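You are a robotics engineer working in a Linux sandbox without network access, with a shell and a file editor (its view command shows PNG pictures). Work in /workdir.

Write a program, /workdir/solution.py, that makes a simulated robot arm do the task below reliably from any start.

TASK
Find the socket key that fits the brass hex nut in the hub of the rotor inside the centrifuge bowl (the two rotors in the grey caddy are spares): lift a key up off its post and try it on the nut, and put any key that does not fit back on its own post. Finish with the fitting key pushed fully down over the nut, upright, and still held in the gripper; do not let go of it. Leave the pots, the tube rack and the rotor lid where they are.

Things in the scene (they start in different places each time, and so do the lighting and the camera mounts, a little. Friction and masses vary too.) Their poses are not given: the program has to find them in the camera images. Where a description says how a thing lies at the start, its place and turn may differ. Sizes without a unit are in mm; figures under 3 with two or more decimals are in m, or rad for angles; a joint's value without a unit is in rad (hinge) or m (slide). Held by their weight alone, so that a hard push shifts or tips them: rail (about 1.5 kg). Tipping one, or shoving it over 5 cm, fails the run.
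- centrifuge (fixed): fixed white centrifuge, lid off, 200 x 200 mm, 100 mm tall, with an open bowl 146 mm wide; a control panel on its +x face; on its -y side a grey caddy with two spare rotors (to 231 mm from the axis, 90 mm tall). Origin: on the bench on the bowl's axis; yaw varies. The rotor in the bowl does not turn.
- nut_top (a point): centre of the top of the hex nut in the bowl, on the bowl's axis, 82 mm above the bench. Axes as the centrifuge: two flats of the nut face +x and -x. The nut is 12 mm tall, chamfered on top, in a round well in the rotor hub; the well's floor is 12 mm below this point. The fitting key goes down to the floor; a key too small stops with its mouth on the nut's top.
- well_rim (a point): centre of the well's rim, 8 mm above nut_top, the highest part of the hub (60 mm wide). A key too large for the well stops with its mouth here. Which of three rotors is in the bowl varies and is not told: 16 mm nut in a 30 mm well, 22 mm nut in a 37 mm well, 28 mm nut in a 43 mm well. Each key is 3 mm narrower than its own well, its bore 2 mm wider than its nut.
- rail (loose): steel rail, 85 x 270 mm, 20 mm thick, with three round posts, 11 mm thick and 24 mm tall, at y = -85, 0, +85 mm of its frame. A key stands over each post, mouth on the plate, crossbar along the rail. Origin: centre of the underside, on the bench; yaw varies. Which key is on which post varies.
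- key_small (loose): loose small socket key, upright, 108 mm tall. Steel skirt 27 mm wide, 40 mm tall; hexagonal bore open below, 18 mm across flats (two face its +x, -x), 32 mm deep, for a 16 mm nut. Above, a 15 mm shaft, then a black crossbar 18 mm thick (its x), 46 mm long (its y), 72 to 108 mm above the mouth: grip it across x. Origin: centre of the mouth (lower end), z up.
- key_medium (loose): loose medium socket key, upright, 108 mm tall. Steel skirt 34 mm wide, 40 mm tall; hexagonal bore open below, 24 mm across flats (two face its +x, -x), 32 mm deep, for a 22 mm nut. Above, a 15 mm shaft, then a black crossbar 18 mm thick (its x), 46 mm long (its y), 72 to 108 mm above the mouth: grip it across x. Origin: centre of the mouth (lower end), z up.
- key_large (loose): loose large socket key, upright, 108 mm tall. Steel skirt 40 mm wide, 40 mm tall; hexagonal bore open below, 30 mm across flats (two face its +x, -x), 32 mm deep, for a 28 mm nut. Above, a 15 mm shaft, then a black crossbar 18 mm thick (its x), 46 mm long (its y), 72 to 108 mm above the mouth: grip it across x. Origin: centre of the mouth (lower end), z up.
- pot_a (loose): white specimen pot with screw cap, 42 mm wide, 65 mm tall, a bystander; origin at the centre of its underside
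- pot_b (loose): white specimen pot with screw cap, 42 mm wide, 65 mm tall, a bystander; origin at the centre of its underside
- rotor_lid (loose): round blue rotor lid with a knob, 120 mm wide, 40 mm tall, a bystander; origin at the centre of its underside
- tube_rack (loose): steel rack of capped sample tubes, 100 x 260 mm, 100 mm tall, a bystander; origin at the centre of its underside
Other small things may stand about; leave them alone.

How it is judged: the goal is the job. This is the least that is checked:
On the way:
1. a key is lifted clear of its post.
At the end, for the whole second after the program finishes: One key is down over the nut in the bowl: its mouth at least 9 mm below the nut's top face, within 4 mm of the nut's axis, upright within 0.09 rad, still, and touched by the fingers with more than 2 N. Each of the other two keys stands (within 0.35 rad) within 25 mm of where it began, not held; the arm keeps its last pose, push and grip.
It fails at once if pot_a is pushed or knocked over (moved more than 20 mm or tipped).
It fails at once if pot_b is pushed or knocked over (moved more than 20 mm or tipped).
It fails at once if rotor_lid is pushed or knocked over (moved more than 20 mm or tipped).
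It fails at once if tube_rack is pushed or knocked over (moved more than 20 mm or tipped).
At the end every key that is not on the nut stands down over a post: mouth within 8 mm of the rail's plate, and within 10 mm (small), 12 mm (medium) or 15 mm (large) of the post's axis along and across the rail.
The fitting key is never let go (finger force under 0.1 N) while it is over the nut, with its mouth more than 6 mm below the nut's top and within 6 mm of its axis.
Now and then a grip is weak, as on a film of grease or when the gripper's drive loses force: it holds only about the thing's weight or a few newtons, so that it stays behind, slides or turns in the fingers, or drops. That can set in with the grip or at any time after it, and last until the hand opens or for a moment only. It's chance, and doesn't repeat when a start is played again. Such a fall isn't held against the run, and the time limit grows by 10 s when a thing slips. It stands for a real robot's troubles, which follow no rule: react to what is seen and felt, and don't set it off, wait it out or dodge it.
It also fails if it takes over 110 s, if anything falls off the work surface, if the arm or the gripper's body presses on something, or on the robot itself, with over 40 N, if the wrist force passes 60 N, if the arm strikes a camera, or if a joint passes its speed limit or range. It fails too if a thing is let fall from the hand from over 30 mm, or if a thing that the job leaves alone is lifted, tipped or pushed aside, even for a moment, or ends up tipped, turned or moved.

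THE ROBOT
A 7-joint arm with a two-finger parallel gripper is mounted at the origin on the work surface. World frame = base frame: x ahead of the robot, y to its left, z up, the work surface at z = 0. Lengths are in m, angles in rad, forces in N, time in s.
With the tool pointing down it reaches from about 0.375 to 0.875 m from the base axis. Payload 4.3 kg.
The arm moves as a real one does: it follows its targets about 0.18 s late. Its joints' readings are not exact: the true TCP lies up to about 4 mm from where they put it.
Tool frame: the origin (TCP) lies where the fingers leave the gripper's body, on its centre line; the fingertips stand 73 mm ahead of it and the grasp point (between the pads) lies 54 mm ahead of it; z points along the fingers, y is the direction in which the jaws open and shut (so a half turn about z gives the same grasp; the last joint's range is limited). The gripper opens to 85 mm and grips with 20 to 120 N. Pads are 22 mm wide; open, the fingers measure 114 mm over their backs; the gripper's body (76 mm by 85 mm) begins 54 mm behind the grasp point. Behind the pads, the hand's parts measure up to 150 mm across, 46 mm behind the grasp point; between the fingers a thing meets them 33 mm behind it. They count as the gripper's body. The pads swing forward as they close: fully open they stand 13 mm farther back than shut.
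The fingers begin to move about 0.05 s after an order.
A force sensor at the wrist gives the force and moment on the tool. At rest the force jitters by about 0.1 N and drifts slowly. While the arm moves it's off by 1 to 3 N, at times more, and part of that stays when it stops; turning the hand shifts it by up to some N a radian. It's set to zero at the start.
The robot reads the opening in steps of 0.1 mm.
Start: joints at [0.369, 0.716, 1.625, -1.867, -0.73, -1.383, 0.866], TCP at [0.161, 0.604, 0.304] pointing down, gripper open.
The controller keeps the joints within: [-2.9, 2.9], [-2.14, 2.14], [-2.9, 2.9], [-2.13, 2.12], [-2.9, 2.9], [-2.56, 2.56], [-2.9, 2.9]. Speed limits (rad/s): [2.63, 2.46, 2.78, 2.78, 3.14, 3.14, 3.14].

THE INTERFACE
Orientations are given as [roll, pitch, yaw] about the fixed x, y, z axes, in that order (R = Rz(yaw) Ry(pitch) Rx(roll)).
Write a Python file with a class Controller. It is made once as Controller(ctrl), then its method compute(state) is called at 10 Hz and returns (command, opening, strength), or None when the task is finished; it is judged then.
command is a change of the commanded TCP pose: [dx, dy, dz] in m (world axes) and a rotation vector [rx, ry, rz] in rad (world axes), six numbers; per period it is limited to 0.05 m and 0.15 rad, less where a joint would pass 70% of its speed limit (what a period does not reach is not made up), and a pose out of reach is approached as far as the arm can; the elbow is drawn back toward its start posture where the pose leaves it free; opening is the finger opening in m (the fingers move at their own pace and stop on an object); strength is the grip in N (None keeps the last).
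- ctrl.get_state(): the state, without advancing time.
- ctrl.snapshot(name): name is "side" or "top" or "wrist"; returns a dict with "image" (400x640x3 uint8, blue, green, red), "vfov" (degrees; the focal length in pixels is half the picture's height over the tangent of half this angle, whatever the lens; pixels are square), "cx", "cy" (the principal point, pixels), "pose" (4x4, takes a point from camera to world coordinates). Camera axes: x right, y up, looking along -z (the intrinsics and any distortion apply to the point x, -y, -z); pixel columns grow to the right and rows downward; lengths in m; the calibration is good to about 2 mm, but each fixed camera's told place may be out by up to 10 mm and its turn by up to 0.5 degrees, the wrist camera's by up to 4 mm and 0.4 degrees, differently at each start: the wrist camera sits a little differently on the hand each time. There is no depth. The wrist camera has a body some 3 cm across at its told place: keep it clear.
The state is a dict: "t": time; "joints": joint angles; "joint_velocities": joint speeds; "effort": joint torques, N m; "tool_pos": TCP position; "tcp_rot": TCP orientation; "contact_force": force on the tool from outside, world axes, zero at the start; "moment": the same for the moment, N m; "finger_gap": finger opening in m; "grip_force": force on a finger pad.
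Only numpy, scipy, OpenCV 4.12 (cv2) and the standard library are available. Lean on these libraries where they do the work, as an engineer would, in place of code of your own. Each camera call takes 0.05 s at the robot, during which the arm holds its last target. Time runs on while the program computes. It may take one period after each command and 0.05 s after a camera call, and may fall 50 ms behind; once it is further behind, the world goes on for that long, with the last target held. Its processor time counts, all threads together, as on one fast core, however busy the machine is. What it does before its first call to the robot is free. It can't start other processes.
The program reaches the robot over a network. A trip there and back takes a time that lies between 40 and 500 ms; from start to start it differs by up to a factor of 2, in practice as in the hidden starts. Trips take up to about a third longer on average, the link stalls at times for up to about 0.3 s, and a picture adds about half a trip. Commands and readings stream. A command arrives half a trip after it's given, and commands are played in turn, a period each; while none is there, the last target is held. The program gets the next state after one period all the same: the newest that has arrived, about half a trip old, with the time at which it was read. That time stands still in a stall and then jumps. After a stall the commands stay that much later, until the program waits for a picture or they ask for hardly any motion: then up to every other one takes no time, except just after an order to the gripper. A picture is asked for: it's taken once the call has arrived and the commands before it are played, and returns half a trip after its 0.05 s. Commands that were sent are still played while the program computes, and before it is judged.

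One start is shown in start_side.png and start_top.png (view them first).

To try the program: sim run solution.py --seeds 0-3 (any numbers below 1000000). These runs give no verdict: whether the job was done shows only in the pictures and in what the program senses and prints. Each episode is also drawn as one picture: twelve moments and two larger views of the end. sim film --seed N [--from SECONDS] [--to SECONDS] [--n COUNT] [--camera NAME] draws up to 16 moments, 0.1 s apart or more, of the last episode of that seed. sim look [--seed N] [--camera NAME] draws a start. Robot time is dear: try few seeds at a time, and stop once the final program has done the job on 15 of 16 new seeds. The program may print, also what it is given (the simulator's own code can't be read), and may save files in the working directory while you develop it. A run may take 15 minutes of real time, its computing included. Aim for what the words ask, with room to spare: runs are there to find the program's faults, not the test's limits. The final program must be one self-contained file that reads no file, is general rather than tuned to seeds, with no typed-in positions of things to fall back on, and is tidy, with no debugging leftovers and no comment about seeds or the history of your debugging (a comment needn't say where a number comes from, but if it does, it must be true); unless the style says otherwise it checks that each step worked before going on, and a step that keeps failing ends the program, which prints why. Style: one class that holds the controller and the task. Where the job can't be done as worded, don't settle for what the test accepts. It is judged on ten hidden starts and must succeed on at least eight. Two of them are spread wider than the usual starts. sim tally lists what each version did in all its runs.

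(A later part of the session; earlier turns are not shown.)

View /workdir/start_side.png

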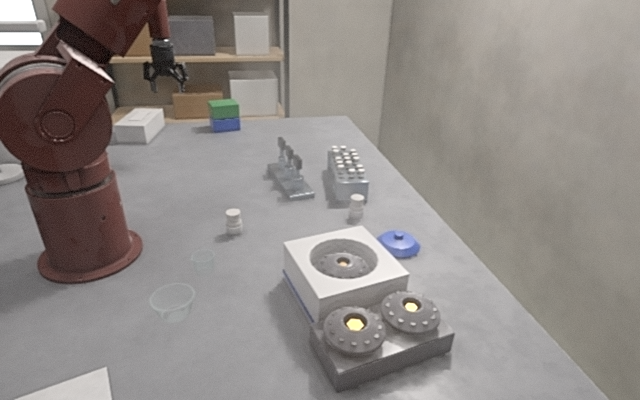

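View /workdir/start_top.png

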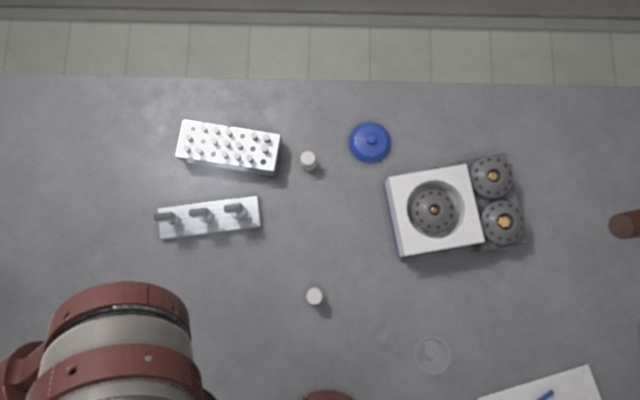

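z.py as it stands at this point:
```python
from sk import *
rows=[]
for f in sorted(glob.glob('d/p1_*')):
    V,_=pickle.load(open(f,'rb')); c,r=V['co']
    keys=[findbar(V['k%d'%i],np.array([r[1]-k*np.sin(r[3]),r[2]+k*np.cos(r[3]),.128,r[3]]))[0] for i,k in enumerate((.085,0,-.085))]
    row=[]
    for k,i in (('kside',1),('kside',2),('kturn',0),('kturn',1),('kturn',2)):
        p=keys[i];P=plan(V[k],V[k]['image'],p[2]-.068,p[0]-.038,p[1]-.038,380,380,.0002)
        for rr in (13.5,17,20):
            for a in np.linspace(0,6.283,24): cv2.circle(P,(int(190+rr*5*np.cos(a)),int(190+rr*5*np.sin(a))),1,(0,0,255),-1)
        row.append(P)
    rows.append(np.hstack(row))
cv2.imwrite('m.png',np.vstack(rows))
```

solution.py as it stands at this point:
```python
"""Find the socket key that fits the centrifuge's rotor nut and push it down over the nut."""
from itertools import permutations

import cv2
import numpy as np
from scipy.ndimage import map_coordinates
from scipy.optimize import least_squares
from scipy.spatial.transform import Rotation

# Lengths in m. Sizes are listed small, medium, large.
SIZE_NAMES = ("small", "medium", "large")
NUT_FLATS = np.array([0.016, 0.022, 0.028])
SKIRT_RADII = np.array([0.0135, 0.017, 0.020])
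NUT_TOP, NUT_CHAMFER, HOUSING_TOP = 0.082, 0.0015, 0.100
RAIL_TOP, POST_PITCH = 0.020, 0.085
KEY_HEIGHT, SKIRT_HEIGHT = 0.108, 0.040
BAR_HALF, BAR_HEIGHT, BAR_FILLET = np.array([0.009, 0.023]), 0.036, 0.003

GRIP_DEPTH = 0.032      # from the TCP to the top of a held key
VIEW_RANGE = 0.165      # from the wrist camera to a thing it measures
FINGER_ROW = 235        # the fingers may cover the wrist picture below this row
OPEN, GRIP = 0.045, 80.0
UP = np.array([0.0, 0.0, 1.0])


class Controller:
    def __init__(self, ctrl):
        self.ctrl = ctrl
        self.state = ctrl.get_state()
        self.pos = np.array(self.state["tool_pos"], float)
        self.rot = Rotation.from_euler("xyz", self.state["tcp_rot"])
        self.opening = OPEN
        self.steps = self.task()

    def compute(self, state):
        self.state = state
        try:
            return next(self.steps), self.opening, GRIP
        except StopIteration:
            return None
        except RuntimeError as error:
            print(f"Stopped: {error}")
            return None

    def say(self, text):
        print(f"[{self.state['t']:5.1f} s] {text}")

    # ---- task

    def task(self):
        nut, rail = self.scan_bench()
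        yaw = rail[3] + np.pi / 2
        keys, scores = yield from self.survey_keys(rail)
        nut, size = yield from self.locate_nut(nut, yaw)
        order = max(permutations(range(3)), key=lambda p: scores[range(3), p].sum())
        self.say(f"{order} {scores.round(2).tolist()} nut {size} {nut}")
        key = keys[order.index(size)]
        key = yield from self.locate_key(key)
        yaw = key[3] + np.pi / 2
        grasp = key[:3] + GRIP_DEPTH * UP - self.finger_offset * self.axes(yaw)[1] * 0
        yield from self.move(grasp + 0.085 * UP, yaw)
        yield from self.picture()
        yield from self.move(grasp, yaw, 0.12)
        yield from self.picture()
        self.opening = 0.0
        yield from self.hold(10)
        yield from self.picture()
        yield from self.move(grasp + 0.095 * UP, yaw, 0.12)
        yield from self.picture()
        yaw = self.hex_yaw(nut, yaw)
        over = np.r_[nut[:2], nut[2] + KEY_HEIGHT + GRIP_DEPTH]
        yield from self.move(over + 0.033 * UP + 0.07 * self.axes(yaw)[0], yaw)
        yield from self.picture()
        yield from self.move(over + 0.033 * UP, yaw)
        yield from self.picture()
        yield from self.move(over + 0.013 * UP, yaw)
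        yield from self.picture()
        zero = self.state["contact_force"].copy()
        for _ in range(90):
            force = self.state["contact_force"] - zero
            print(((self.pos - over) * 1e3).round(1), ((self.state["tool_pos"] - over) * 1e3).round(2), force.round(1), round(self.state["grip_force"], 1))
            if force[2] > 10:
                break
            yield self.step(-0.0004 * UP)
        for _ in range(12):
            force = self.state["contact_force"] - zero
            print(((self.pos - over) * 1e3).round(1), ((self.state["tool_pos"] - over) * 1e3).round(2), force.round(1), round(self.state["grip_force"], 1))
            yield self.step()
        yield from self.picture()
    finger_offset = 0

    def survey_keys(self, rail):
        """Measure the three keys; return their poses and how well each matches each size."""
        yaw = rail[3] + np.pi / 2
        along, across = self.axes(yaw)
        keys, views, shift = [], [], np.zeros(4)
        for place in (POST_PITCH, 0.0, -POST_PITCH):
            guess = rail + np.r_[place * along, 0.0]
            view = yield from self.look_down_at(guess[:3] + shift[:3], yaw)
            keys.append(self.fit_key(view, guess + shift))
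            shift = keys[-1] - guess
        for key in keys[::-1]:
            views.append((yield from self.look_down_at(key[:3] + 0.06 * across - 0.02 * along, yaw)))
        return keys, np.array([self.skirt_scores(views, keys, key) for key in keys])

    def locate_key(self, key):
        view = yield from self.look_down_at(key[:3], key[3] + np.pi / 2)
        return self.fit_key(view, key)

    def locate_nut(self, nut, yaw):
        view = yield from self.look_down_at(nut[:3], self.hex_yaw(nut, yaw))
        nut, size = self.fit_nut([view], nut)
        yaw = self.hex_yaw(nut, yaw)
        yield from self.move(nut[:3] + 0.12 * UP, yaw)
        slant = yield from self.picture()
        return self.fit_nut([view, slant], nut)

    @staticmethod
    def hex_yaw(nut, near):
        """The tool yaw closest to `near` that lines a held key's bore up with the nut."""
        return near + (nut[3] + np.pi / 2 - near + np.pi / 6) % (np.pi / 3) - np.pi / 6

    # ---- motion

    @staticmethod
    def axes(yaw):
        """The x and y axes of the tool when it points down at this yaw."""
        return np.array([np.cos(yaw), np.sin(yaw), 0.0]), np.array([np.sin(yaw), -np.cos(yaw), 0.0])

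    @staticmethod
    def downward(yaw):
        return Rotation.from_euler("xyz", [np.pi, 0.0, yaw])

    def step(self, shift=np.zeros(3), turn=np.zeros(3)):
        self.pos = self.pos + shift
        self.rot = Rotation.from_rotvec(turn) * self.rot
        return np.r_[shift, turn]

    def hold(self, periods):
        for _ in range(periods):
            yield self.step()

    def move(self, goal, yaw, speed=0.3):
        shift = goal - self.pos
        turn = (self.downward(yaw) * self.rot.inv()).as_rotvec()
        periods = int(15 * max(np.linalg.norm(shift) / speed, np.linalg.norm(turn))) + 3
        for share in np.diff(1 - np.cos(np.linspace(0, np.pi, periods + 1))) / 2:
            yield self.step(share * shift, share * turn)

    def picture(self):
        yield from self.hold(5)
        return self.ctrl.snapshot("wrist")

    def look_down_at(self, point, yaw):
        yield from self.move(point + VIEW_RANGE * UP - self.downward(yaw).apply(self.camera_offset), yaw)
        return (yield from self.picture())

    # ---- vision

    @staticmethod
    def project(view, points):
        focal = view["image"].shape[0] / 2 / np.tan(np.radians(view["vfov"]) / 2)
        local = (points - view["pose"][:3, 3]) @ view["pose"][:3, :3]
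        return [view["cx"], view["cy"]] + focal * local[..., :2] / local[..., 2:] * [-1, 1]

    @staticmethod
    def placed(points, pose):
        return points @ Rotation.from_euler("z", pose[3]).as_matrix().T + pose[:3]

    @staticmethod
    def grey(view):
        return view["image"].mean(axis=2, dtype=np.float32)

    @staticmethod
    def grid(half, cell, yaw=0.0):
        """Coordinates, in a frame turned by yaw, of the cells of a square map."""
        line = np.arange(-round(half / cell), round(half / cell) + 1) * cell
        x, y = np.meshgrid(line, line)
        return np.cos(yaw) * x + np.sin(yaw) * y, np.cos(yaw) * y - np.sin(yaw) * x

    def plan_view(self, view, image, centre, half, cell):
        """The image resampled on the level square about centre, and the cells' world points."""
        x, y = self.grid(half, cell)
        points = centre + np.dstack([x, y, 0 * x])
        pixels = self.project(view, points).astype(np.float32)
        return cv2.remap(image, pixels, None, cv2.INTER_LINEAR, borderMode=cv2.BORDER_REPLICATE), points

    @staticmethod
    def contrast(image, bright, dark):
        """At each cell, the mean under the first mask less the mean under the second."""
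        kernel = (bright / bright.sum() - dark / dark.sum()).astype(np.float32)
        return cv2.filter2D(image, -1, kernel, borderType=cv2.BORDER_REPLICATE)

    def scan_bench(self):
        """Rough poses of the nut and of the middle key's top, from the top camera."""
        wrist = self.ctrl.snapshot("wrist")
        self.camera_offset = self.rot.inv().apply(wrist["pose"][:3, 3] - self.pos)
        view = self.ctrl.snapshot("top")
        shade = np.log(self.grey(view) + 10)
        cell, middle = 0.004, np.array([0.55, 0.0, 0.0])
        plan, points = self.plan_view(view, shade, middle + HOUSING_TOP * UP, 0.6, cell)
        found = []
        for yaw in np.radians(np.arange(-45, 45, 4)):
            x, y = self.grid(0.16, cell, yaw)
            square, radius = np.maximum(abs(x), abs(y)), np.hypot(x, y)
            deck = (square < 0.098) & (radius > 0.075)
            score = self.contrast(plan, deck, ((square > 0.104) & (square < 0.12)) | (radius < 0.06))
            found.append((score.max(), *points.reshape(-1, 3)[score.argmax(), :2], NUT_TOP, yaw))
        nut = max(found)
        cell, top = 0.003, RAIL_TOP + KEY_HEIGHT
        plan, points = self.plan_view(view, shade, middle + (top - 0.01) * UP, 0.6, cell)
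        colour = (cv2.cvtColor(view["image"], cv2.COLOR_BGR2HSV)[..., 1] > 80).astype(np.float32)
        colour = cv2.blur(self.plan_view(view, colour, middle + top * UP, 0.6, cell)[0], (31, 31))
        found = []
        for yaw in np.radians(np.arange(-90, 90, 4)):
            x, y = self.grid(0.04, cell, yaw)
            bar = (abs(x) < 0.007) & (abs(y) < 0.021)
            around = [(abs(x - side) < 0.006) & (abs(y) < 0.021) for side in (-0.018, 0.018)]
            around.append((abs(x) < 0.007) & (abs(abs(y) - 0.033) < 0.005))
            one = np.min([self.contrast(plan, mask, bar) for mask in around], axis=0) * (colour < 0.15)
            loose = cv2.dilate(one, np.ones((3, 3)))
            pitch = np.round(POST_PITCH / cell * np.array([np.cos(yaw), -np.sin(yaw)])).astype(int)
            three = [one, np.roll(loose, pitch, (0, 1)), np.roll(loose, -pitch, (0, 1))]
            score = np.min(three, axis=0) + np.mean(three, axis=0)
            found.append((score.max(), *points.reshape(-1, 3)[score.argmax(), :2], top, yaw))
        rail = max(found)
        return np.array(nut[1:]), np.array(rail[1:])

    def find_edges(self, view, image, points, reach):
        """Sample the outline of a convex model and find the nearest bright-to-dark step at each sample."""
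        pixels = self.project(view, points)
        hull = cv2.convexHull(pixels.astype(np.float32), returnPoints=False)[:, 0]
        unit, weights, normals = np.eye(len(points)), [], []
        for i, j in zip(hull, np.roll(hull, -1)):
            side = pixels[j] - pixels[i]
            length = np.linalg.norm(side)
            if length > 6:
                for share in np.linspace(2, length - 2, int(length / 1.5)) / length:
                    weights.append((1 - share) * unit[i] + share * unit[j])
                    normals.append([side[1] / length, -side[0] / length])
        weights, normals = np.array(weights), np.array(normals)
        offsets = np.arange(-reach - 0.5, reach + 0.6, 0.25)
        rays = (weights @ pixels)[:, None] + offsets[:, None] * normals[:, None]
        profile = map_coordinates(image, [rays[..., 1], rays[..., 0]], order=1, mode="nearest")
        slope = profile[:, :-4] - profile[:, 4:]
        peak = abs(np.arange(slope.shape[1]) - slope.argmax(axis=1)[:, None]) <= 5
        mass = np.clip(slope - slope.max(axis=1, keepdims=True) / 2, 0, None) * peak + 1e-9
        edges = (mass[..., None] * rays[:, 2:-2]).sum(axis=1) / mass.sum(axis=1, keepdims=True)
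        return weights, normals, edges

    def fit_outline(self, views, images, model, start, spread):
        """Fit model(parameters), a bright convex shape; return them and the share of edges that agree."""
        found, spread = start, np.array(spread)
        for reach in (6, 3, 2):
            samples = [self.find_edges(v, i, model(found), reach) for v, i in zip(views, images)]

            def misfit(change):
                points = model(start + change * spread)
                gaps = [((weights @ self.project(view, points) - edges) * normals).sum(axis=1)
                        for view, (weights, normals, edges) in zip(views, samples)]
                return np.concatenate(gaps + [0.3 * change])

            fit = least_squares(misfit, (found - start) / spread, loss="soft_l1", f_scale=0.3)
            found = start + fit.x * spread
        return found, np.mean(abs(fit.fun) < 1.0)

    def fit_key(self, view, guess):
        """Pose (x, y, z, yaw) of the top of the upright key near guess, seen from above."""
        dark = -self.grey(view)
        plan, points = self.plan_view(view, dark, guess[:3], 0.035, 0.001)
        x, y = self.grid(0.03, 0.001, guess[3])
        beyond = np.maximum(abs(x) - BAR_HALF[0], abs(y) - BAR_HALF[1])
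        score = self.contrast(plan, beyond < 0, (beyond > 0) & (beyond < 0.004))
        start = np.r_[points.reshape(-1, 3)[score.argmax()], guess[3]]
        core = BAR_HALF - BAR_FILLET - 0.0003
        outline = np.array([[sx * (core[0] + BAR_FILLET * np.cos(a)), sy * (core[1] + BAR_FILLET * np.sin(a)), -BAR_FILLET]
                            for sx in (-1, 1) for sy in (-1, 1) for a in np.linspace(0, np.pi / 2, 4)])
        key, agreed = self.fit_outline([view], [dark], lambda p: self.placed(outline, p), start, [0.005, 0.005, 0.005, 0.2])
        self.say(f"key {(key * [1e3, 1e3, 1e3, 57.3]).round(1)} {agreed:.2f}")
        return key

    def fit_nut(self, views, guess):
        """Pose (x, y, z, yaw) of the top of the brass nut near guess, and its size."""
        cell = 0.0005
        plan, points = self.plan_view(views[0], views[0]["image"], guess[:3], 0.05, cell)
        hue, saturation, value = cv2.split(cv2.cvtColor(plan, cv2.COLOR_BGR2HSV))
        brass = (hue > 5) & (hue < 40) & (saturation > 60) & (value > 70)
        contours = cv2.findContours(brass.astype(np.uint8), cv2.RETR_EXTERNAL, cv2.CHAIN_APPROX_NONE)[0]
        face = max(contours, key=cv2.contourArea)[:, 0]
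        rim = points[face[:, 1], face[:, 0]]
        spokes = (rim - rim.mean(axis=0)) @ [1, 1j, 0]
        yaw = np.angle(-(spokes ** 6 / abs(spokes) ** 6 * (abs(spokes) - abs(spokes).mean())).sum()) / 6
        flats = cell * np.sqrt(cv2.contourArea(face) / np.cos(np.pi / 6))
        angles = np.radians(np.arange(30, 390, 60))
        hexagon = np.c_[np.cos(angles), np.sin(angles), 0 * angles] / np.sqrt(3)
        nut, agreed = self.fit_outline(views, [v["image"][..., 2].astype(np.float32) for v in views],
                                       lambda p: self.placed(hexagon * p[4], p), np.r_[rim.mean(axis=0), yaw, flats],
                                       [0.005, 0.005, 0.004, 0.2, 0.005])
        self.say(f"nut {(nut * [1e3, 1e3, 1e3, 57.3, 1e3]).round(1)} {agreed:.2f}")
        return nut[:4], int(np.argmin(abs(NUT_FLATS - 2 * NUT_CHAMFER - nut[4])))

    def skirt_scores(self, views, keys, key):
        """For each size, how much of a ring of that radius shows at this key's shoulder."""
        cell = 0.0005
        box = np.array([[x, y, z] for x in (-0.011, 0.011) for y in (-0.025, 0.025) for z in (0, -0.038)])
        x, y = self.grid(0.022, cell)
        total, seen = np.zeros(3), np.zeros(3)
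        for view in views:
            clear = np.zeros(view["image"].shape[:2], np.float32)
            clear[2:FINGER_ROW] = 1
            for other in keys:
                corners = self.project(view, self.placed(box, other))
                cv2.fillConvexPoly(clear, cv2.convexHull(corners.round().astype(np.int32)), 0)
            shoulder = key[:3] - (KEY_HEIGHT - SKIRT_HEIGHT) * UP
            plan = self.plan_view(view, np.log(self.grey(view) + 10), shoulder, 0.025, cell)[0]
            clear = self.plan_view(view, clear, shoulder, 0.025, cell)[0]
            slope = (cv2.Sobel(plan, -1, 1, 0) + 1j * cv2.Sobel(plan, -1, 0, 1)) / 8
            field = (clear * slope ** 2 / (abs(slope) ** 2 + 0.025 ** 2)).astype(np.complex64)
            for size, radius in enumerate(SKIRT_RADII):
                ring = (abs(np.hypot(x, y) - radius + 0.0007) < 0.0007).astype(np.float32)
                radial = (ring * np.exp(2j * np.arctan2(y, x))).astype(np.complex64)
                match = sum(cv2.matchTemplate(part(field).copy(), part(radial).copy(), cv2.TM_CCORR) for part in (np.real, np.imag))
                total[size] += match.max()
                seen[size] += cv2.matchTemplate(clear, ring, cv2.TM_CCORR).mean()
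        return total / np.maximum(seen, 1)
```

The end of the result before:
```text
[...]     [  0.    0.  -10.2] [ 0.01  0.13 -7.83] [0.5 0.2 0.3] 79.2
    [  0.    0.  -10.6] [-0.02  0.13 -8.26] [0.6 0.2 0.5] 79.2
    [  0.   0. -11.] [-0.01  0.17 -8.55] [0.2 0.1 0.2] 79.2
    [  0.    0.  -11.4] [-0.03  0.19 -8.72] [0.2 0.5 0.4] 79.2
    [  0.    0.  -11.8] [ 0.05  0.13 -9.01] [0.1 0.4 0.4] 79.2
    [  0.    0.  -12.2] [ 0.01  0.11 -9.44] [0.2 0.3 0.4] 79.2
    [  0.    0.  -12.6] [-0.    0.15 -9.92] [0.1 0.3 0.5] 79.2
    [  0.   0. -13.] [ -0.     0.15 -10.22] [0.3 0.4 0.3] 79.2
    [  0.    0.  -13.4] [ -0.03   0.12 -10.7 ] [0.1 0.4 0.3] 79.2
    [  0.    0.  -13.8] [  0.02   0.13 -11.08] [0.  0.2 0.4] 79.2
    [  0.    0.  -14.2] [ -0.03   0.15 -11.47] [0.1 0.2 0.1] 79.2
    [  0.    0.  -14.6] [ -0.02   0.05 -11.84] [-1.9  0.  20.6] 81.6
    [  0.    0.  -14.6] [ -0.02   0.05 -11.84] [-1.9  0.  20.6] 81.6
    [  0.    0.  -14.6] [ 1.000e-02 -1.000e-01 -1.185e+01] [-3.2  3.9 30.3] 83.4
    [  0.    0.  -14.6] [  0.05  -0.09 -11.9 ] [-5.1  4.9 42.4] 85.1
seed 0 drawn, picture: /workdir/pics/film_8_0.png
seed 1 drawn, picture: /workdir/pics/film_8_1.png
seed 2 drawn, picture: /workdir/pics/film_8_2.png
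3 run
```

```bash
cd /workdir; cat > z.py <<'E'
import pickle,glob,cv2,numpy as np
np.set_printoptions(precision=2,suppress=True,linewidth=160)
rows=[]
for f in sorted(glob.glob('d/r_*')):
    V,L=pickle.load(open(f,'rb')); print(len(V))
    rows.append(np.hstack([cv2.resize(v['image'][110:370,200:380],None,fx=1.75,fy=1.75,interpolation=cv2.INTER_CUBIC) for v in V[12:18]]))
    for v in V[12:18]: print(v['st']['t'],v['st']['contact_force'],v['st']['moment'],v['st']['finger_gap'],v['st']['grip_force'],v['st']['joints'])
    print(np.abs([s['joint_velocities'] for s,_,_ in L]).max(0), np.array([s['joints'] for s,_,_ in L]).min(0))
cv2.imwrite('m.png',np.vstack(rows))
E
python3 z.py
```

View /workdir/m.png

```text
19
29.025 [0.85 0.76 0.12] [ 0.01 -0.01 -0.01] 0.045072 0.0 [-0.11  0.91  1.26 -1.78 -0.93 -1.2  -0.05]
31.0917 [ 0.44 -0.63 12.41] [-0.32  0.17 -0.01] 0.017136000000000002 79.50473070144653 [-0.14  0.93  1.32 -1.79 -0.97 -1.24 -0.02]
33.575 [ 0.47  0.53 -1.49] [ 0.    0.   -0.01] 0.017136000000000002 78.11594367027283 [-0.19  0.83  1.45 -1.73 -0.85 -1.38 -0.07]
37.975 [ 1.59  2.3  -1.51] [ 0.02 -0.01 -0.03] 0.017136000000000002 80.27031183242798 [-0.81  0.31  0.63 -2.08 -0.25 -0.83 -1.88]
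39.6417 [ 1.67  1.93 -1.43] [ 0.03 -0.01 -0.03] 0.017136000000000002 80.26473999023438 [-0.91  0.39  0.65 -1.96 -0.3  -0.89 -1.95]
41.0583 [ 1.73  2.33 -1.38] [ 0.02 -0.01 -0.03] 0.017136000000000002 80.26607751846313 [-0.91  0.42  0.64 -1.98 -0.33 -0.85 -1.93]
[0.67 1.04 1.79 0.43 0.98 0.99 1.57] [-1.11  0.28  0.62 -2.13 -0.97 -1.38 -1.96]
```

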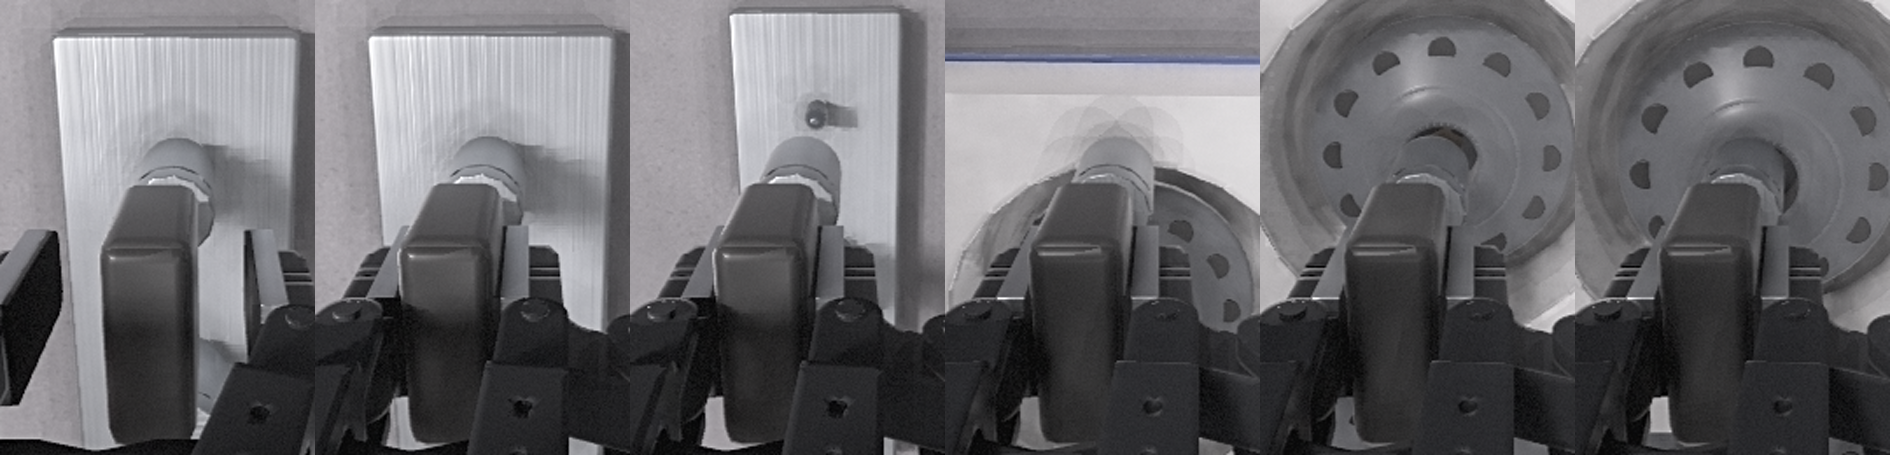

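```bash
cd /workdir; python3 - <<'E'
s=open('solution.py').read()
vision=s[s.index("    # ---- vision"):]
head='''"""Find the socket key that fits the centrifuge's rotor nut and push it down over the nut.

The top camera gives rough places; the wrist camera measures the nut, the keys and the
key in the hand. Keys are tried in the order in which their skirts seem to match the nut.
Every step is a generator that yields one command per control period.

A pose is (x, y, z, yaw); a key's pose is that of the top of its crossbar. Lengths are in m.
"""
from itertools import permutations

import cv2
import numpy as np
from scipy.ndimage import map_coordinates
from scipy.optimize import least_squares
from scipy.spatial.transform import Rotation

SIZE_NAMES = ("small", "medium", "large")
NUT_FLATS = np.array([0.016, 0.022, 0.028])
SKIRT_RADII = np.array([0.0135, 0.017, 0.020])
NUT_TOP, NUT_HEIGHT, NUT_CHAMFER, RIM_HEIGHT = 0.082, 0.012, 0.0015, 0.008
DECK_TOP, DECK_CORNER = 0.100, 0.101    # the housing's top; from its axis to a corner's free spot
RAIL_TOP, POST_HEIGHT, POST_PITCH = 0.020, 0.024, 0.085
KEY_HEIGHT, SKIRT_HEIGHT = 0.108, 0.040
BAR_HALF, BAR_HEIGHT, BAR_FILLET = np.array([0.009, 0.023]), 0.036, 0.003

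OPEN, GRIP = 0.045, 60.0
FINGERTIP = 0.070       # ahead of the TCP, at the opening above
GRIP_DEPTH = 0.030      # from the TCP to the top of a held key
CARRY_HEIGHT = 0.148    # of a carried key's mouth; clears the keys on the rail
VIEW_RANGE = 0.165      # from the wrist camera to a thing it measures
FINGER_ROW = 235        # the fingers may cover the wrist picture below this row
CREEP = 0.00016         # per period; the arm is stiff and reacts late, so contact is made slowly
TOUCH, PUSH = 3.0, 8.0  # N
UP = np.array([0.0, 0.0, 1.0])


class Controller:
    def __init__(self, ctrl):
        self.ctrl = ctrl
        self.state = ctrl.get_state()
        self.fresh = True
        self.pos = np.array(self.state["tool_pos"], float)      # where the TCP is meant to be
        self.rot = Rotation.from_euler("xyz", self.state["tcp_rot"])
        self.opening = OPEN
        self.centre_lines = []
        self.steps = self.task()

    def compute(self, state):
        self.fresh = state["t"] > self.state["t"]
        self.state = state
        try:
            return next(self.steps), self.opening, GRIP
        except StopIteration:
            return None
        except RuntimeError as error:
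            self.say(f"Stopped: {error}")
            return None

    def say(self, text):
        print(f"[{self.state['t']:5.1f} s] {text}")

    # ---- task

    def task(self):
        housing, rail = self.scan_bench()
        yield from self.locate_nut(housing, rail)
        keys, scores = yield from self.survey_keys(rail)
        order = max(permutations(range(3)), key=lambda p: scores[range(3), p].sum())
        self.say(f"{order} {scores.round(2).tolist()} nut {self.nut_size}")
        key = keys[order.index(self.nut_size)]
        yield from self.pick(key)
        yield from self.move_mouth(np.r_[self.mouth_in_world()[:2], CARRY_HEIGHT], self.yaw(), 0.2)
        self.say(self.key_shift((yield from self.picture())))
        yield from self.move_mouth(self.corner * [1, 1, 0] + CARRY_HEIGHT * UP, self.nut_yaw)
        yield from self.move_mouth(self.corner + 0.025 * UP, self.nut_yaw)
        view = yield from self.picture()
        self.say(self.key_shift(view))
        self.fit_skirt(view)
        along = self.axes(self.nut_yaw)[0]
        yield from self.move_mouth(self.nut[:3] + 0.035 * UP - 0.04 * along, self.nut_yaw)
        view = yield from self.picture()
        self.say(self.key_shift(view))
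        self.nut = self.fit_nut([view], self.nut, depth_spread=1e-5)[0]
        yield from self.move_mouth(self.nut[:3] + 0.025 * UP, self.nut_yaw)
        yield from self.move_mouth(self.nut[:3] + 0.0125 * UP, self.nut_yaw, 0.05)
        yield from self.settle()
        yield from self.press(0.029)
        self.say(self.key_shift((yield from self.picture())))
        self.say((self.mouth_in_world() - self.nut[:3]) * 1e3)

    def locate_nut(self, housing, rail):
        """Measure the nut and choose the tool's yaw over it and a corner of the deck to work at."""
        near = rail[3] + np.pi / 2
        above = yield from self.look_down_at(housing[:3], near)
        nut = self.fit_nut([above], housing)[0]
        yield from self.move(nut[:3] + 0.12 * UP, near)
        slant = yield from self.picture()
        self.nut, self.nut_size = self.fit_nut([above, slant], nut)
        self.nut_yaw = near + self.wrap(self.nut[3] + np.pi / 2 - near, np.pi / 3)
        deck_yaw = housing[3] + self.wrap(self.nut[3] - housing[3], np.pi / 6)
        corners = [np.r_[self.nut[:2], DECK_TOP] + DECK_CORNER * self.axes(deck_yaw + angle)[0]
                   for angle in np.radians([45, 135, 225, 315])]
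        corners.sort(key=lambda corner: np.linalg.norm(corner - rail[:3]))
        self.corner = max(corners[:2], key=lambda corner: np.linalg.norm(corner[:2]))

    def survey_keys(self, rail):
        """Measure the three keys; return their poses and how well each matches each size."""
        yaw = rail[3] + np.pi / 2
        along, across = self.axes(yaw)
        keys, views, shift = [], [], np.zeros(4)
        for place in (-POST_PITCH, 0.0, POST_PITCH):
            guess = rail + np.r_[place * along, 0.0]
            view = yield from self.look_down_at(guess[:3] + shift[:3], yaw)
            keys.append(self.fit_key(view, guess + shift))
            shift = keys[-1] - guess
        for key in keys[::-1]:
            views.append((yield from self.look_down_at(key[:3] + 0.06 * across - 0.01 * along, yaw)))
        return keys, np.array([self.skirt_scores(views, keys, key) for key in keys])

    def pick(self, key):
        """Measure a standing key from above and grip its crossbar."""
        view = yield from self.look_down_at(key[:3], key[3] + np.pi / 2)
        key = self.fit_key(view, key)
        yaw = key[3] + np.pi / 2
        side = np.median(self.centre_lines)
        self.say(np.round(np.array(self.centre_lines) * 1e3, 2))
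        grasp = key[:3] + GRIP_DEPTH * UP - side * self.axes(yaw)[1]
        yield from self.move(grasp + 0.06 * UP, yaw)
        yield from self.settle(0)
        yield from self.move(grasp, yaw, 0.12)
        yield from self.settle()
        top = self.tool_rot().inv().apply(key[:3] - self.state["tool_pos"])
        self.opening = 0.0
        yield from self.hold(10)
        self.gripped_top = np.array([top[0], side, top[2]])
        self.mouth = self.gripped_top + KEY_HEIGHT * UP
        self.gripped_view = self.ctrl.snapshot("wrist")
        self.say(self.gripped_top * 1e3)

    def press(self, travel):
        """Creep down by at most `travel`, giving way sideways, until the key bears on something."""
        lowest = self.pos[2] - travel
        recent = []
        for _ in range(3):
            recent.append(self.state["contact_force"])
            yield self.step()
        zero = np.mean(recent, axis=0)
        touching, steady, light = False, 0, 0
        while self.pos[2] > lowest and steady < 6 and self.holding():
            force = self.state["contact_force"] - zero
            if not self.fresh:
                yield self.step()
                continue
            give = np.clip(1e-5 * np.sign(force) * np.maximum(abs(force) - 1.5 - 0.25 * abs(force[2]), 0), -1e-4, 1e-4) * [1, 1, 0]
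            if touching:
                light = light + 1 if force[2] < TOUCH / 2 else 0
                steady = steady + 1 if 0.6 * PUSH < force[2] < 2 * PUSH else 0
                touching = light < 8
                yield self.step(give + 3e-6 * np.clip(force[2] - PUSH, -PUSH, 2 * PUSH) * UP)
            elif force[2] > TOUCH:
                touching, steady, light = True, 0, 0
                yield self.step(4 * CREEP * UP)
                yield from self.hold(7)
            else:
                drift = (self.pos - self.state["tool_pos"]) * [1, 1, 0]
                yield self.step(give - CREEP * UP) + np.r_[0.06 * drift, 0, 0, 0]
        return steady >= 6

    def holding(self):
        return self.state["finger_gap"] > 0.016

    def mouth_in_world(self):
        return self.state["tool_pos"] + self.tool_rot().apply(self.mouth)

    # ---- motion

    @staticmethod
    def wrap(angle, period):
        return (angle + period / 2) % period - period / 2

    @staticmethod
    def axes(yaw):
        """The x and y axes of the tool when it points down at this yaw."""
        return np.array([np.cos(yaw), np.sin(yaw), 0.0]), np.array([np.sin(yaw), -np.cos(yaw), 0.0])

    @staticmethod
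    def downward(yaw):
        return Rotation.from_euler("xyz", [np.pi, 0.0, yaw])

    def tool_rot(self):
        return Rotation.from_euler("xyz", self.state["tcp_rot"])

    def yaw(self):
        return self.rot.as_euler("xyz")[2]

    def step(self, shift=np.zeros(3), turn=np.zeros(3)):
        self.pos = self.pos + shift
        self.rot = Rotation.from_rotvec(turn) * self.rot
        return np.r_[shift, turn]

    def hold(self, periods):
        for _ in range(periods):
            yield self.step()

    def move(self, goal, yaw, speed=0.3):
        """Ease to a pose, along an arc about the base so as to stay within reach."""
        start, end = complex(*self.pos[:2]), complex(*goal[:2])
        rise = goal[2] - self.pos[2]
        turn = (self.downward(yaw) * self.rot.inv()).as_rotvec()
        periods = int(15 * max(np.linalg.norm(goal - self.pos) / speed, np.linalg.norm(turn))) + 3
        shares = (1 - np.cos(np.linspace(0, np.pi, periods + 1))) / 2
        for level, share in zip(np.diff(start * (end / start) ** shares), np.diff(shares)):
            yield self.step(np.array([level.real, level.imag, share * rise]), share * turn)

    def move_mouth(self, goal, yaw, speed=0.3):
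        yield from self.move(goal - self.downward(yaw).apply(self.mouth), yaw, speed)

    def settle(self, periods=4):
        """Wait for the arm to arrive and make up for any part of a command that it dropped."""
        for _ in range(4):
            yield from self.hold(periods)
            for waited in range(12):
                shift = self.pos - self.state["tool_pos"]
                turn = (self.rot * self.tool_rot().inv()).as_rotvec()
                if np.linalg.norm(shift) < 0.002 and np.linalg.norm(turn) < 0.006:
                    return True
                if waited > 7 - periods and self.fresh and abs(self.state["joint_velocities"]).max() < 0.05:
                    break
                yield self.step()
            self.say(f"resync {shift * 1e3} {turn}")
            goal, yaw = self.pos, self.yaw()
            self.pos, self.rot = np.array(self.state["tool_pos"]), self.tool_rot()
            yield from self.move(goal, yaw, 0.1)
        return False

    def picture(self):
        yield from self.hold(5)
        return self.ctrl.snapshot("wrist")

    def look_down_at(self, point, yaw):
        """A picture, taken with the hand open, from straight above a point."""
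        yield from self.move(point + VIEW_RANGE * UP - self.downward(yaw).apply(self.camera_in_tool[:3, 3]), yaw)
        view = yield from self.picture()
        self.centre_lines.append(self.centre_line(view))
        return view

'''
vision=vision.replace('''        self.camera_offset = self.rot.inv().apply(wrist["pose"][:3, 3] - self.pos)
''','''        tool = np.eye(4)
        tool[:3, :3], tool[:3, 3] = self.rot.as_matrix(), self.pos
        self.camera_in_tool = np.linalg.inv(tool) @ wrist["pose"]
''').replace("HOUSING_TOP","DECK_TOP").replace("def fit_nut(self, views, guess):","def fit_nut(self, views, guess, depth_spread=0.004):").replace("[0.005, 0.005, 0.004, 0.2, 0.005]","[0.005, 0.005, depth_spread, 0.2, 0.005]")
vision+='''
    def in_tool(self, view):
        """The same wrist picture, for points given in the tool frame."""
        return dict(view, pose=self.camera_in_tool)

    def centre_line(self, view):
        """Where, along the tool's y, the wrist camera sees the middle between the open fingertips."""
        cell = 0.0001
        x, y = np.meshgrid(np.linspace(-0.004, 0.004, 9), np.arange(-0.032, 0.032, cell))
        pixels = self.project(self.in_tool(view), np.dstack([x, y, 0 * x + FINGERTIP]))
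        profile = map_coordinates(np.log(self.grey(view) + 30), [pixels[..., 1], pixels[..., 0]], order=1).mean(axis=1)
        slope, y = profile[4:] - profile[:-4], y[2:-2, 0]
        left = y[np.argmax(slope * (abs(y + OPEN / 2) < 0.007))]
        right = y[np.argmin(slope * (abs(y - OPEN / 2) < 0.007))]
        return (left + right) / 2

    def key_shift(self, view):
        """How the key has slid (along the tool's x and z) and turned in the fingers since it was gripped."""
        top_face = [(x, 0.0) for x in np.arange(0.012, BAR_HALF[1], 0.0004)]
        end_face = [(BAR_HALF[1], z) for z in np.arange(0.0, BAR_HEIGHT + 0.008, 0.0008)]
        pivot = self.gripped_top + [0.0, 0.0, 0.022]
        line = np.array(top_face + end_face) @ [1, 1j] - 0.022j

        def profile(picture, points):
            slope = cv2.Sobel(cv2.blur(np.log(self.grey(picture) + 20), (15, 1)), -1, 0, 1)
            pixels = self.project(self.in_tool(picture), pivot + np.stack([points.real, 0 * points.real, points.imag], -1))
            values = np.tanh(map_coordinates(slope, [pixels[..., 1], pixels[..., 0]], order=1))
            return values / (np.linalg.norm(values, axis=-1, keepdims=True) + 1e-9)

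        slides, turns = np.meshgrid(np.arange(-0.012, 0.036, 0.0005), np.arange(-0.3, 0.301, 0.01))
        moved = line * np.exp(-1j * turns[..., None]) + 1j * slides[..., None]
        match = profile(view, moved) @ profile(self.gripped_view, line)
        best = match.argmax()
        return round(slides.flat[best] * 1e3, 1), round(turns.flat[best], 3), round(match.flat[best], 2), self.state["grip_force"], self.state["finger_gap"]

    def fit_skirt(self, view):
        """Measure the held key's mouth against the white deck; return its place in the tool frame and its size."""
        view, grey = self.in_tool(view), cv2.GaussianBlur(self.grey(view), (0, 0), 0.7)
        angles = np.radians(np.arange(-80, 81, 5))
        spokes = np.c_[np.cos(angles), np.sin(angles), 0 * angles]
        shifts = np.stack(np.meshgrid(np.arange(-0.006, 0.0061, 0.0002), np.arange(-0.002, 0.0021, 0.0002), [0.0]), -1).reshape(-1, 3)
        found = []
        for size, radius in enumerate(SKIRT_RADII):
            inner, outer = (self.project(view, self.mouth + shifts[:, None] + (radius + step) * spokes) for step in (-0.0005, 0.0005))
            step = map_coordinates(grey, outer.T[::-1], order=1) - map_coordinates(grey, inner.T[::-1], order=1)
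            score = np.sqrt(np.maximum(step, 0)).mean(axis=0)
            found.append((score.max(), size, shifts[score.argmax()]))
        self.say(str([(round(float(a), 2), (c[:2] * 1e3).round(1).tolist()) for a, b, c in found]))
'''
open('solution.py','w').write(head+vision)
d=open('dbg.txt').read()
d=d.replace("(st['t'] > 105 and len(s._log) % 10 == 0)","(st['t'] > 105 and len(s._log) % 10 == 0) or (_np.linalg.norm(st['contact_force']) > 40)").replace("import pickle as _pk","import numpy as _np, pickle as _pk")
open('dbg.txt','w').write(d)
E
mkdir -p old; mv d/r_* old; ./go 1-6
```

```text
seed 1: stopped at 57.44 s: the force at the wrist passed 60 N (57.44 s, 1.07 s of it while the program computed)
  peaks (forces smoothed over 0.04 s; joint_speed as a share of its limit): {'wrist_N': 60.09, 'joint_speed': 0.39}
  printed:
    /workdir/d/r_1799222389130930825.pk
    [  7.3 s] nut [ 467.  -269.5   81.9   14.8   12.8] 1.00
    [  9.1 s] nut [ 466.8 -269.5   81.6   14.9   12.8] 0.99
    [ 12.5 s] key [549.8 216.9 126.1  -4.9] 1.00
    [ 14.2 s] key [556.5 301.5 127.9  -5.1] 1.00
    [ 16.0 s] key [563.  386.2 126.3  -4.9] 1.00
    [ 21.2 s] (1, 2, 0) [[0.57, 0.56, 0.29], [0.17, 0.6, 0.67], [0.44, 0.24, 0.11]] nut 0
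    [ 23.6 s] key [562.7 386.  126.2  -4.9] 1.00
    [ 23.6 s] [-3.75 -3.15 -3.15 -3.55 -3.1  -3.1  -3.15 -3.15]
    [ 28.0 s] [-0.17276089 -3.15       30.75550851]
    [ 30.3 s] (np.float64(0.0), np.float64(0.0), np.float32(0.97), 58.66446375846863, 0.01728)
    [ 35.0 s] (np.float64(0.5), np.float64(0.0), np.float32(0.68), 58.652127385139465, 0.01728)
    [ 35.0 s] [(5.65, [-1.6, -0.6]), (3.32, [-5.6, -0.8]), (1.37, [-3.2, -0.6])]
    [ 37.0 s] (np.float64(1.0), np.float64(0.01), np.float32(0.64), 58.631744384765625, 0.01728)
    [ 37.0 s] nut [ 466.8 -269.9   81.6   16.6   12.9] 1.00
seed 2: ran (64.09 s, 1.2 s of it while the program computed)
  peaks (forces smoothed over 0.04 s; joint_speed as a share of its limit): {'wrist_N': 28.46, 'joint_speed': 0.32}
  printed:
    /workdir/d/r_1799222389130916895.pk
    [  7.2 s] nut [ 423.9 -281.9   82.   -14.7   25.1] 0.98
    [  8.8 s] nut [ 423.5 -281.8   80.2  -15.1   25.2] 0.89
    [ 11.8 s] key [541.7 120.3 124.2 -24.2] 1.00
    [ 13.6 s] key [575.5 197.9 125.3 -24. ] 1.00
    [ 15.3 s] key [609.  275.8 124.9 -24.2] 0.96
    [ 20.2 s] (0, 2, 1) [[0.49, 0.54, 0.36], [0.25, 0.4, 0.46], [0.41, 0.46, 0.31]] nut 2
    [ 22.1 s] key [575.  197.8 124.7 -24. ] 1.00
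    [ 22.1 s] [-0.2  -0.2  -0.2  -0.2  -0.15 -0.2  -0.2  -0.2 ]
    [ 26.2 s] [ 4.11345014e-03 -2.00000000e-01  3.17282211e+01]
    [ 28.4 s] (np.float64(0.0), np.float64(0.0), np.float32(0.96), 60.806636810302734, 0.01728)
    [ 32.3 s] (np.float64(0.0), np.float64(0.0), np.float32(0.75), 60.859129428863525, 0.01728)
    [ 32.3 s] [(3.53, [5.8, 2.0]), (4.01, [2.2, 0.8]), (5.11, [-0.6, -1.0])]
    [ 34.3 s] (np.float64(1.0), np.float64(0.01), np.float32(0.69), 60.838444232940674, 0.01728)
    [ 34.3 s] nut [ 424.  -281.2   80.2  -14.8   25.3] 1.00
    [ 62.0 s] (np.float64(13.0), np.float64(0.19), np.float32(0.66), 62.83209443092346, 0.01728)
    [ 62.0 s] [ -0.54944598   0.20115606 -14.13574531]
seed 3: ran (63.88 s, 1.17 s of it while the program computed)
  peaks (forces smoothed over 0.04 s; joint_speed as a share of its limit): {'wrist_N': 24.22, 'joint_speed': 0.64}
  printed:
    /workdir/d/r_1799222389131013225.pk
    [  7.1 s] nut [ 546.1 -190.5   82.     2.5   25.3] 0.93
    [  9.0 s] nut [ 546.  -190.6   82.9    2.7   25.2] 0.64
    [ 11.6 s] key [422.2  87.4 128.4 -10.8] 1.00
    [ 13.3 s] key [437.1 170.7 126.9 -10.9] 1.00
    [ 15.1 s] key [452.4 254.1 127.4 -10.7] 0.99
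    [ 20.3 s] (2, 1, 0) [[0.2, 0.55, 0.6], [0.56, 0.57, 0.41], [0.55, 0.52, 0.43]] nut 2
    [ 22.1 s] key [422.   87.3 128.7 -10.9] 1.00
    [ 22.1 s] [-0.8 -0.8 -0.8 -0.8 -0.8 -0.8 -0.8 -0.8]
    [ 26.3 s] [ 0.21687935 -0.8        31.50351296]
    [ 28.5 s] (np.float64(0.0), np.float64(0.0), np.float32(0.96), 58.48776876926422, 0.01728)
    [ 31.6 s] (np.float64(0.0), np.float64(0.0), np.float32(0.82), 58.51573705673218, 0.01728)
    [ 31.6 s] [(2.94, [5.0, 2.0]), (3.66, [1.4, 1.0]), (5.03, [-1.6, -0.8])]
    [ 33.7 s] (np.float64(0.0), np.float64(0.0), np.float32(0.8), 58.52840065956116, 0.01728)
    [ 33.7 s] nut [ 546.1 -190.5   82.9    3.    25.2] 1.00
    [ 61.7 s] (np.float64(0.0), np.float64(-0.01), np.float32(0.78), 60.44467806816101, 0.017424000000000002)
    [ 61.7 s] [-6.93013483e-02  8.43889753e-03 -1.36824686e+01]
seed 4: ran (58.59 s, 1.21 s of it while the program computed)
  peaks (forces smoothed over 0.04 s; joint_speed as a share of its limit): {'wrist_N': 57.23, 'joint_speed': 0.22}
  printed:
    /workdir/d/r_1799222389130773455.pk
    [  6.4 s] nut [560.7 -75.7  82.  -14.6  12.9] 0.94
    [  8.0 s] nut [560.8 -75.7  78.6 -14.2  13.2] 0.91
    [ 10.4 s] key [516.4 237.7 121.3  15.1] 1.00
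    [ 12.0 s] key [493.7 319.2 123.9  15.2] 1.00
    [ 13.6 s] key [471.  400.8 122.7  15.2] 1.00
    [ 18.3 s] (1, 2, 0) [[0.57, 0.52, 0.31], [0.24, 0.53, 0.66], [0.57, 0.32, 0.19]] nut 0
    [ 20.5 s] key [470.8 400.7 122.4  15.2] 1.00
    [ 20.5 s] [-0.45 -0.45 -0.45 -0.45 -0.45 -0.6  -0.6  -0.45]
    [ 24.4 s] [-0.12894356 -0.45       31.22634194]
    [ 26.6 s] (np.float64(0.0), np.float64(0.0), np.float32(0.95), 58.830304741859436, 0.01728)
    [ 30.6 s] (np.float64(0.0), np.float64(0.0), np.float32(0.8), 58.84790360927582, 0.01728)
    [ 30.6 s] [(3.87, [-1.0, -1.2]), (2.38, [-5.4, 0.0]), (1.57, [-2.2, -1.4])]
    [ 32.5 s] (np.float64(0.0), np.float64(0.09), np.float32(0.78), 58.859787583351135, 0.01728)
    [ 32.5 s] nut [561.4 -75.1  78.6 -15.4  12.8] 1.00
    [ 56.7 s] (np.float64(0.0), np.float64(0.09), np.float32(0.79), 60.506359934806824, 0.017424000000000002)
    [ 56.7 s] [  0.2570839    0.05964809 -14.7645253 ]
seed 5: ran (64.37 s, 1.24 s of it while the program computed)
  peaks (forces smoothed over 0.04 s; joint_speed as a share of its limit): {'wrist_N': 29.4, 'joint_speed': 0.63}
  printed:
    /workdir/d/r_1799222458421508255.pk
    [  6.5 s] nut [ 490.3 -102.2   82.    -8.4   18.8] 1.00
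    [  8.2 s] nut [ 490.2 -102.1   78.5   -8.6   19.2] 0.78
    [ 10.4 s] key [523.4 157.1 125.  -14.2] 1.00
    [ 12.1 s] key [542.8 239.6 123.8 -14.3] 0.99
    [ 13.8 s] key [562.3 322.1 123.4 -14.2] 1.00
    [ 18.7 s] (2, 0, 1) [[0.21, 0.56, 0.57], [0.51, 0.25, 0.18], [0.68, 0.62, 0.39]] nut 1
    [ 21.0 s] key [561.9 322.  122.8 -14.4] 0.99
    [ 21.0 s] [0.2  1.55 1.55 1.55 1.55 1.55 1.55 1.55]
    [ 25.6 s] [ 0.24760642  1.55       30.8049669 ]
    [ 28.0 s] (np.float64(0.0), np.float64(0.0), np.float32(0.99), 58.45007658004761, 0.017424000000000002)
    [ 31.6 s] (np.float64(0.0), np.float64(0.0), np.float32(0.84), 58.42944145202637, 0.017424000000000002)
    [ 31.6 s] [(3.95, [1.4, 0.4]), (5.05, [-2.0, -1.6]), (3.46, [-5.6, -1.4])]
    [ 33.5 s] (np.float64(0.0), np.float64(0.0), np.float32(0.79), 58.49835991859436, 0.017424000000000002)
    [ 33.5 s] nut [ 489.3 -101.1   78.5   -8.6   19.1] 1.00
    [ 36.0 s] resync [-1.81146525 -3.76411358  0.75158378] [-0.00166473 -0.00514879 -0.0020263 ]
    [ 62.3 s] (np.float64(0.0), np.float64(0.0), np.float32(0.84), 59.122998118400574, 0.017424000000000002)
    [ 62.3 s] [ -0.43372001   0.35538482 -12.6954468 ]
seed 6: ran (64.53 s, 1.18 s of it while the program computed)
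  peaks (forces smoothed over 0.04 s; joint_speed as a share of its limit): {'wrist_N': 34.43, 'joint_speed': 0.28}
  printed:
    /workdir/d/r_1799222463440132956.pk
    [  7.2 s] nut [ 472.9 -210.2   82.    -4.9   25.4] 0.92
    [  8.9 s] nut [ 472.7 -210.3   83.7   -4.4   24.9] 0.82
    [ 12.2 s] key [510.  266.7 130.1  16.7] 1.00
    [ 14.1 s] key [484.4 347.6 129.1  16.9] 1.00
    [ 15.9 s] key [458.7 428.4 128.4  17. ] 1.00
    [ 21.0 s] (2, 0, 1) [[0.25, 0.56, 0.66], [0.61, 0.26, 0.16], [0.62, 0.53, 0.34]] nut 2
    [ 22.8 s] key [509.5 266.7 130.3  16.8] 1.00
    [ 22.8 s] [0.05 1.15 0.05 0.05 0.05 0.05 1.15 1.15]
    [ 27.0 s] [-0.23172713  0.05       31.82497698]
    [ 29.3 s] (np.float64(0.0), np.float64(0.0), np.float32(0.99), 58.70645821094513, 0.01728)
    [ 33.2 s] (np.float64(0.0), np.float64(0.0), np.float32(0.73), 58.66489827632904, 0.01728)
    [ 33.2 s] [(2.02, [-6.0, 0.4]), (1.91, [-5.4, -0.6]), (2.33, [5.6, -0.4])]
    [ 35.2 s] (np.float64(0.0), np.float64(0.0), np.float32(0.82), 58.66812229156494, 0.01728)
    [ 35.2 s] nut [ 472.9 -210.1   83.7   -4.6   24.8] 1.00
    [ 62.4 s] (np.float64(0.0), np.float64(0.0), np.float32(0.84), 60.59725284576416, 0.017424000000000002)
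    [ 62.4 s] [  0.08202573  -0.202625   -12.45687943]
seed 1 drawn, picture: /workdir/pics/film_14_1.png
seed 2 drawn, picture: /workdir/pics/film_14_2.png
seed 3 drawn, picture: /workdir/pics/film_14_3.png
seed 4 drawn, picture: /workdir/pics/film_14_4.png
seed 5 drawn, picture: /workdir/pics/film_14_5.png
seed 6 drawn, picture: /workdir/pics/film_14_6.png
6 run
```

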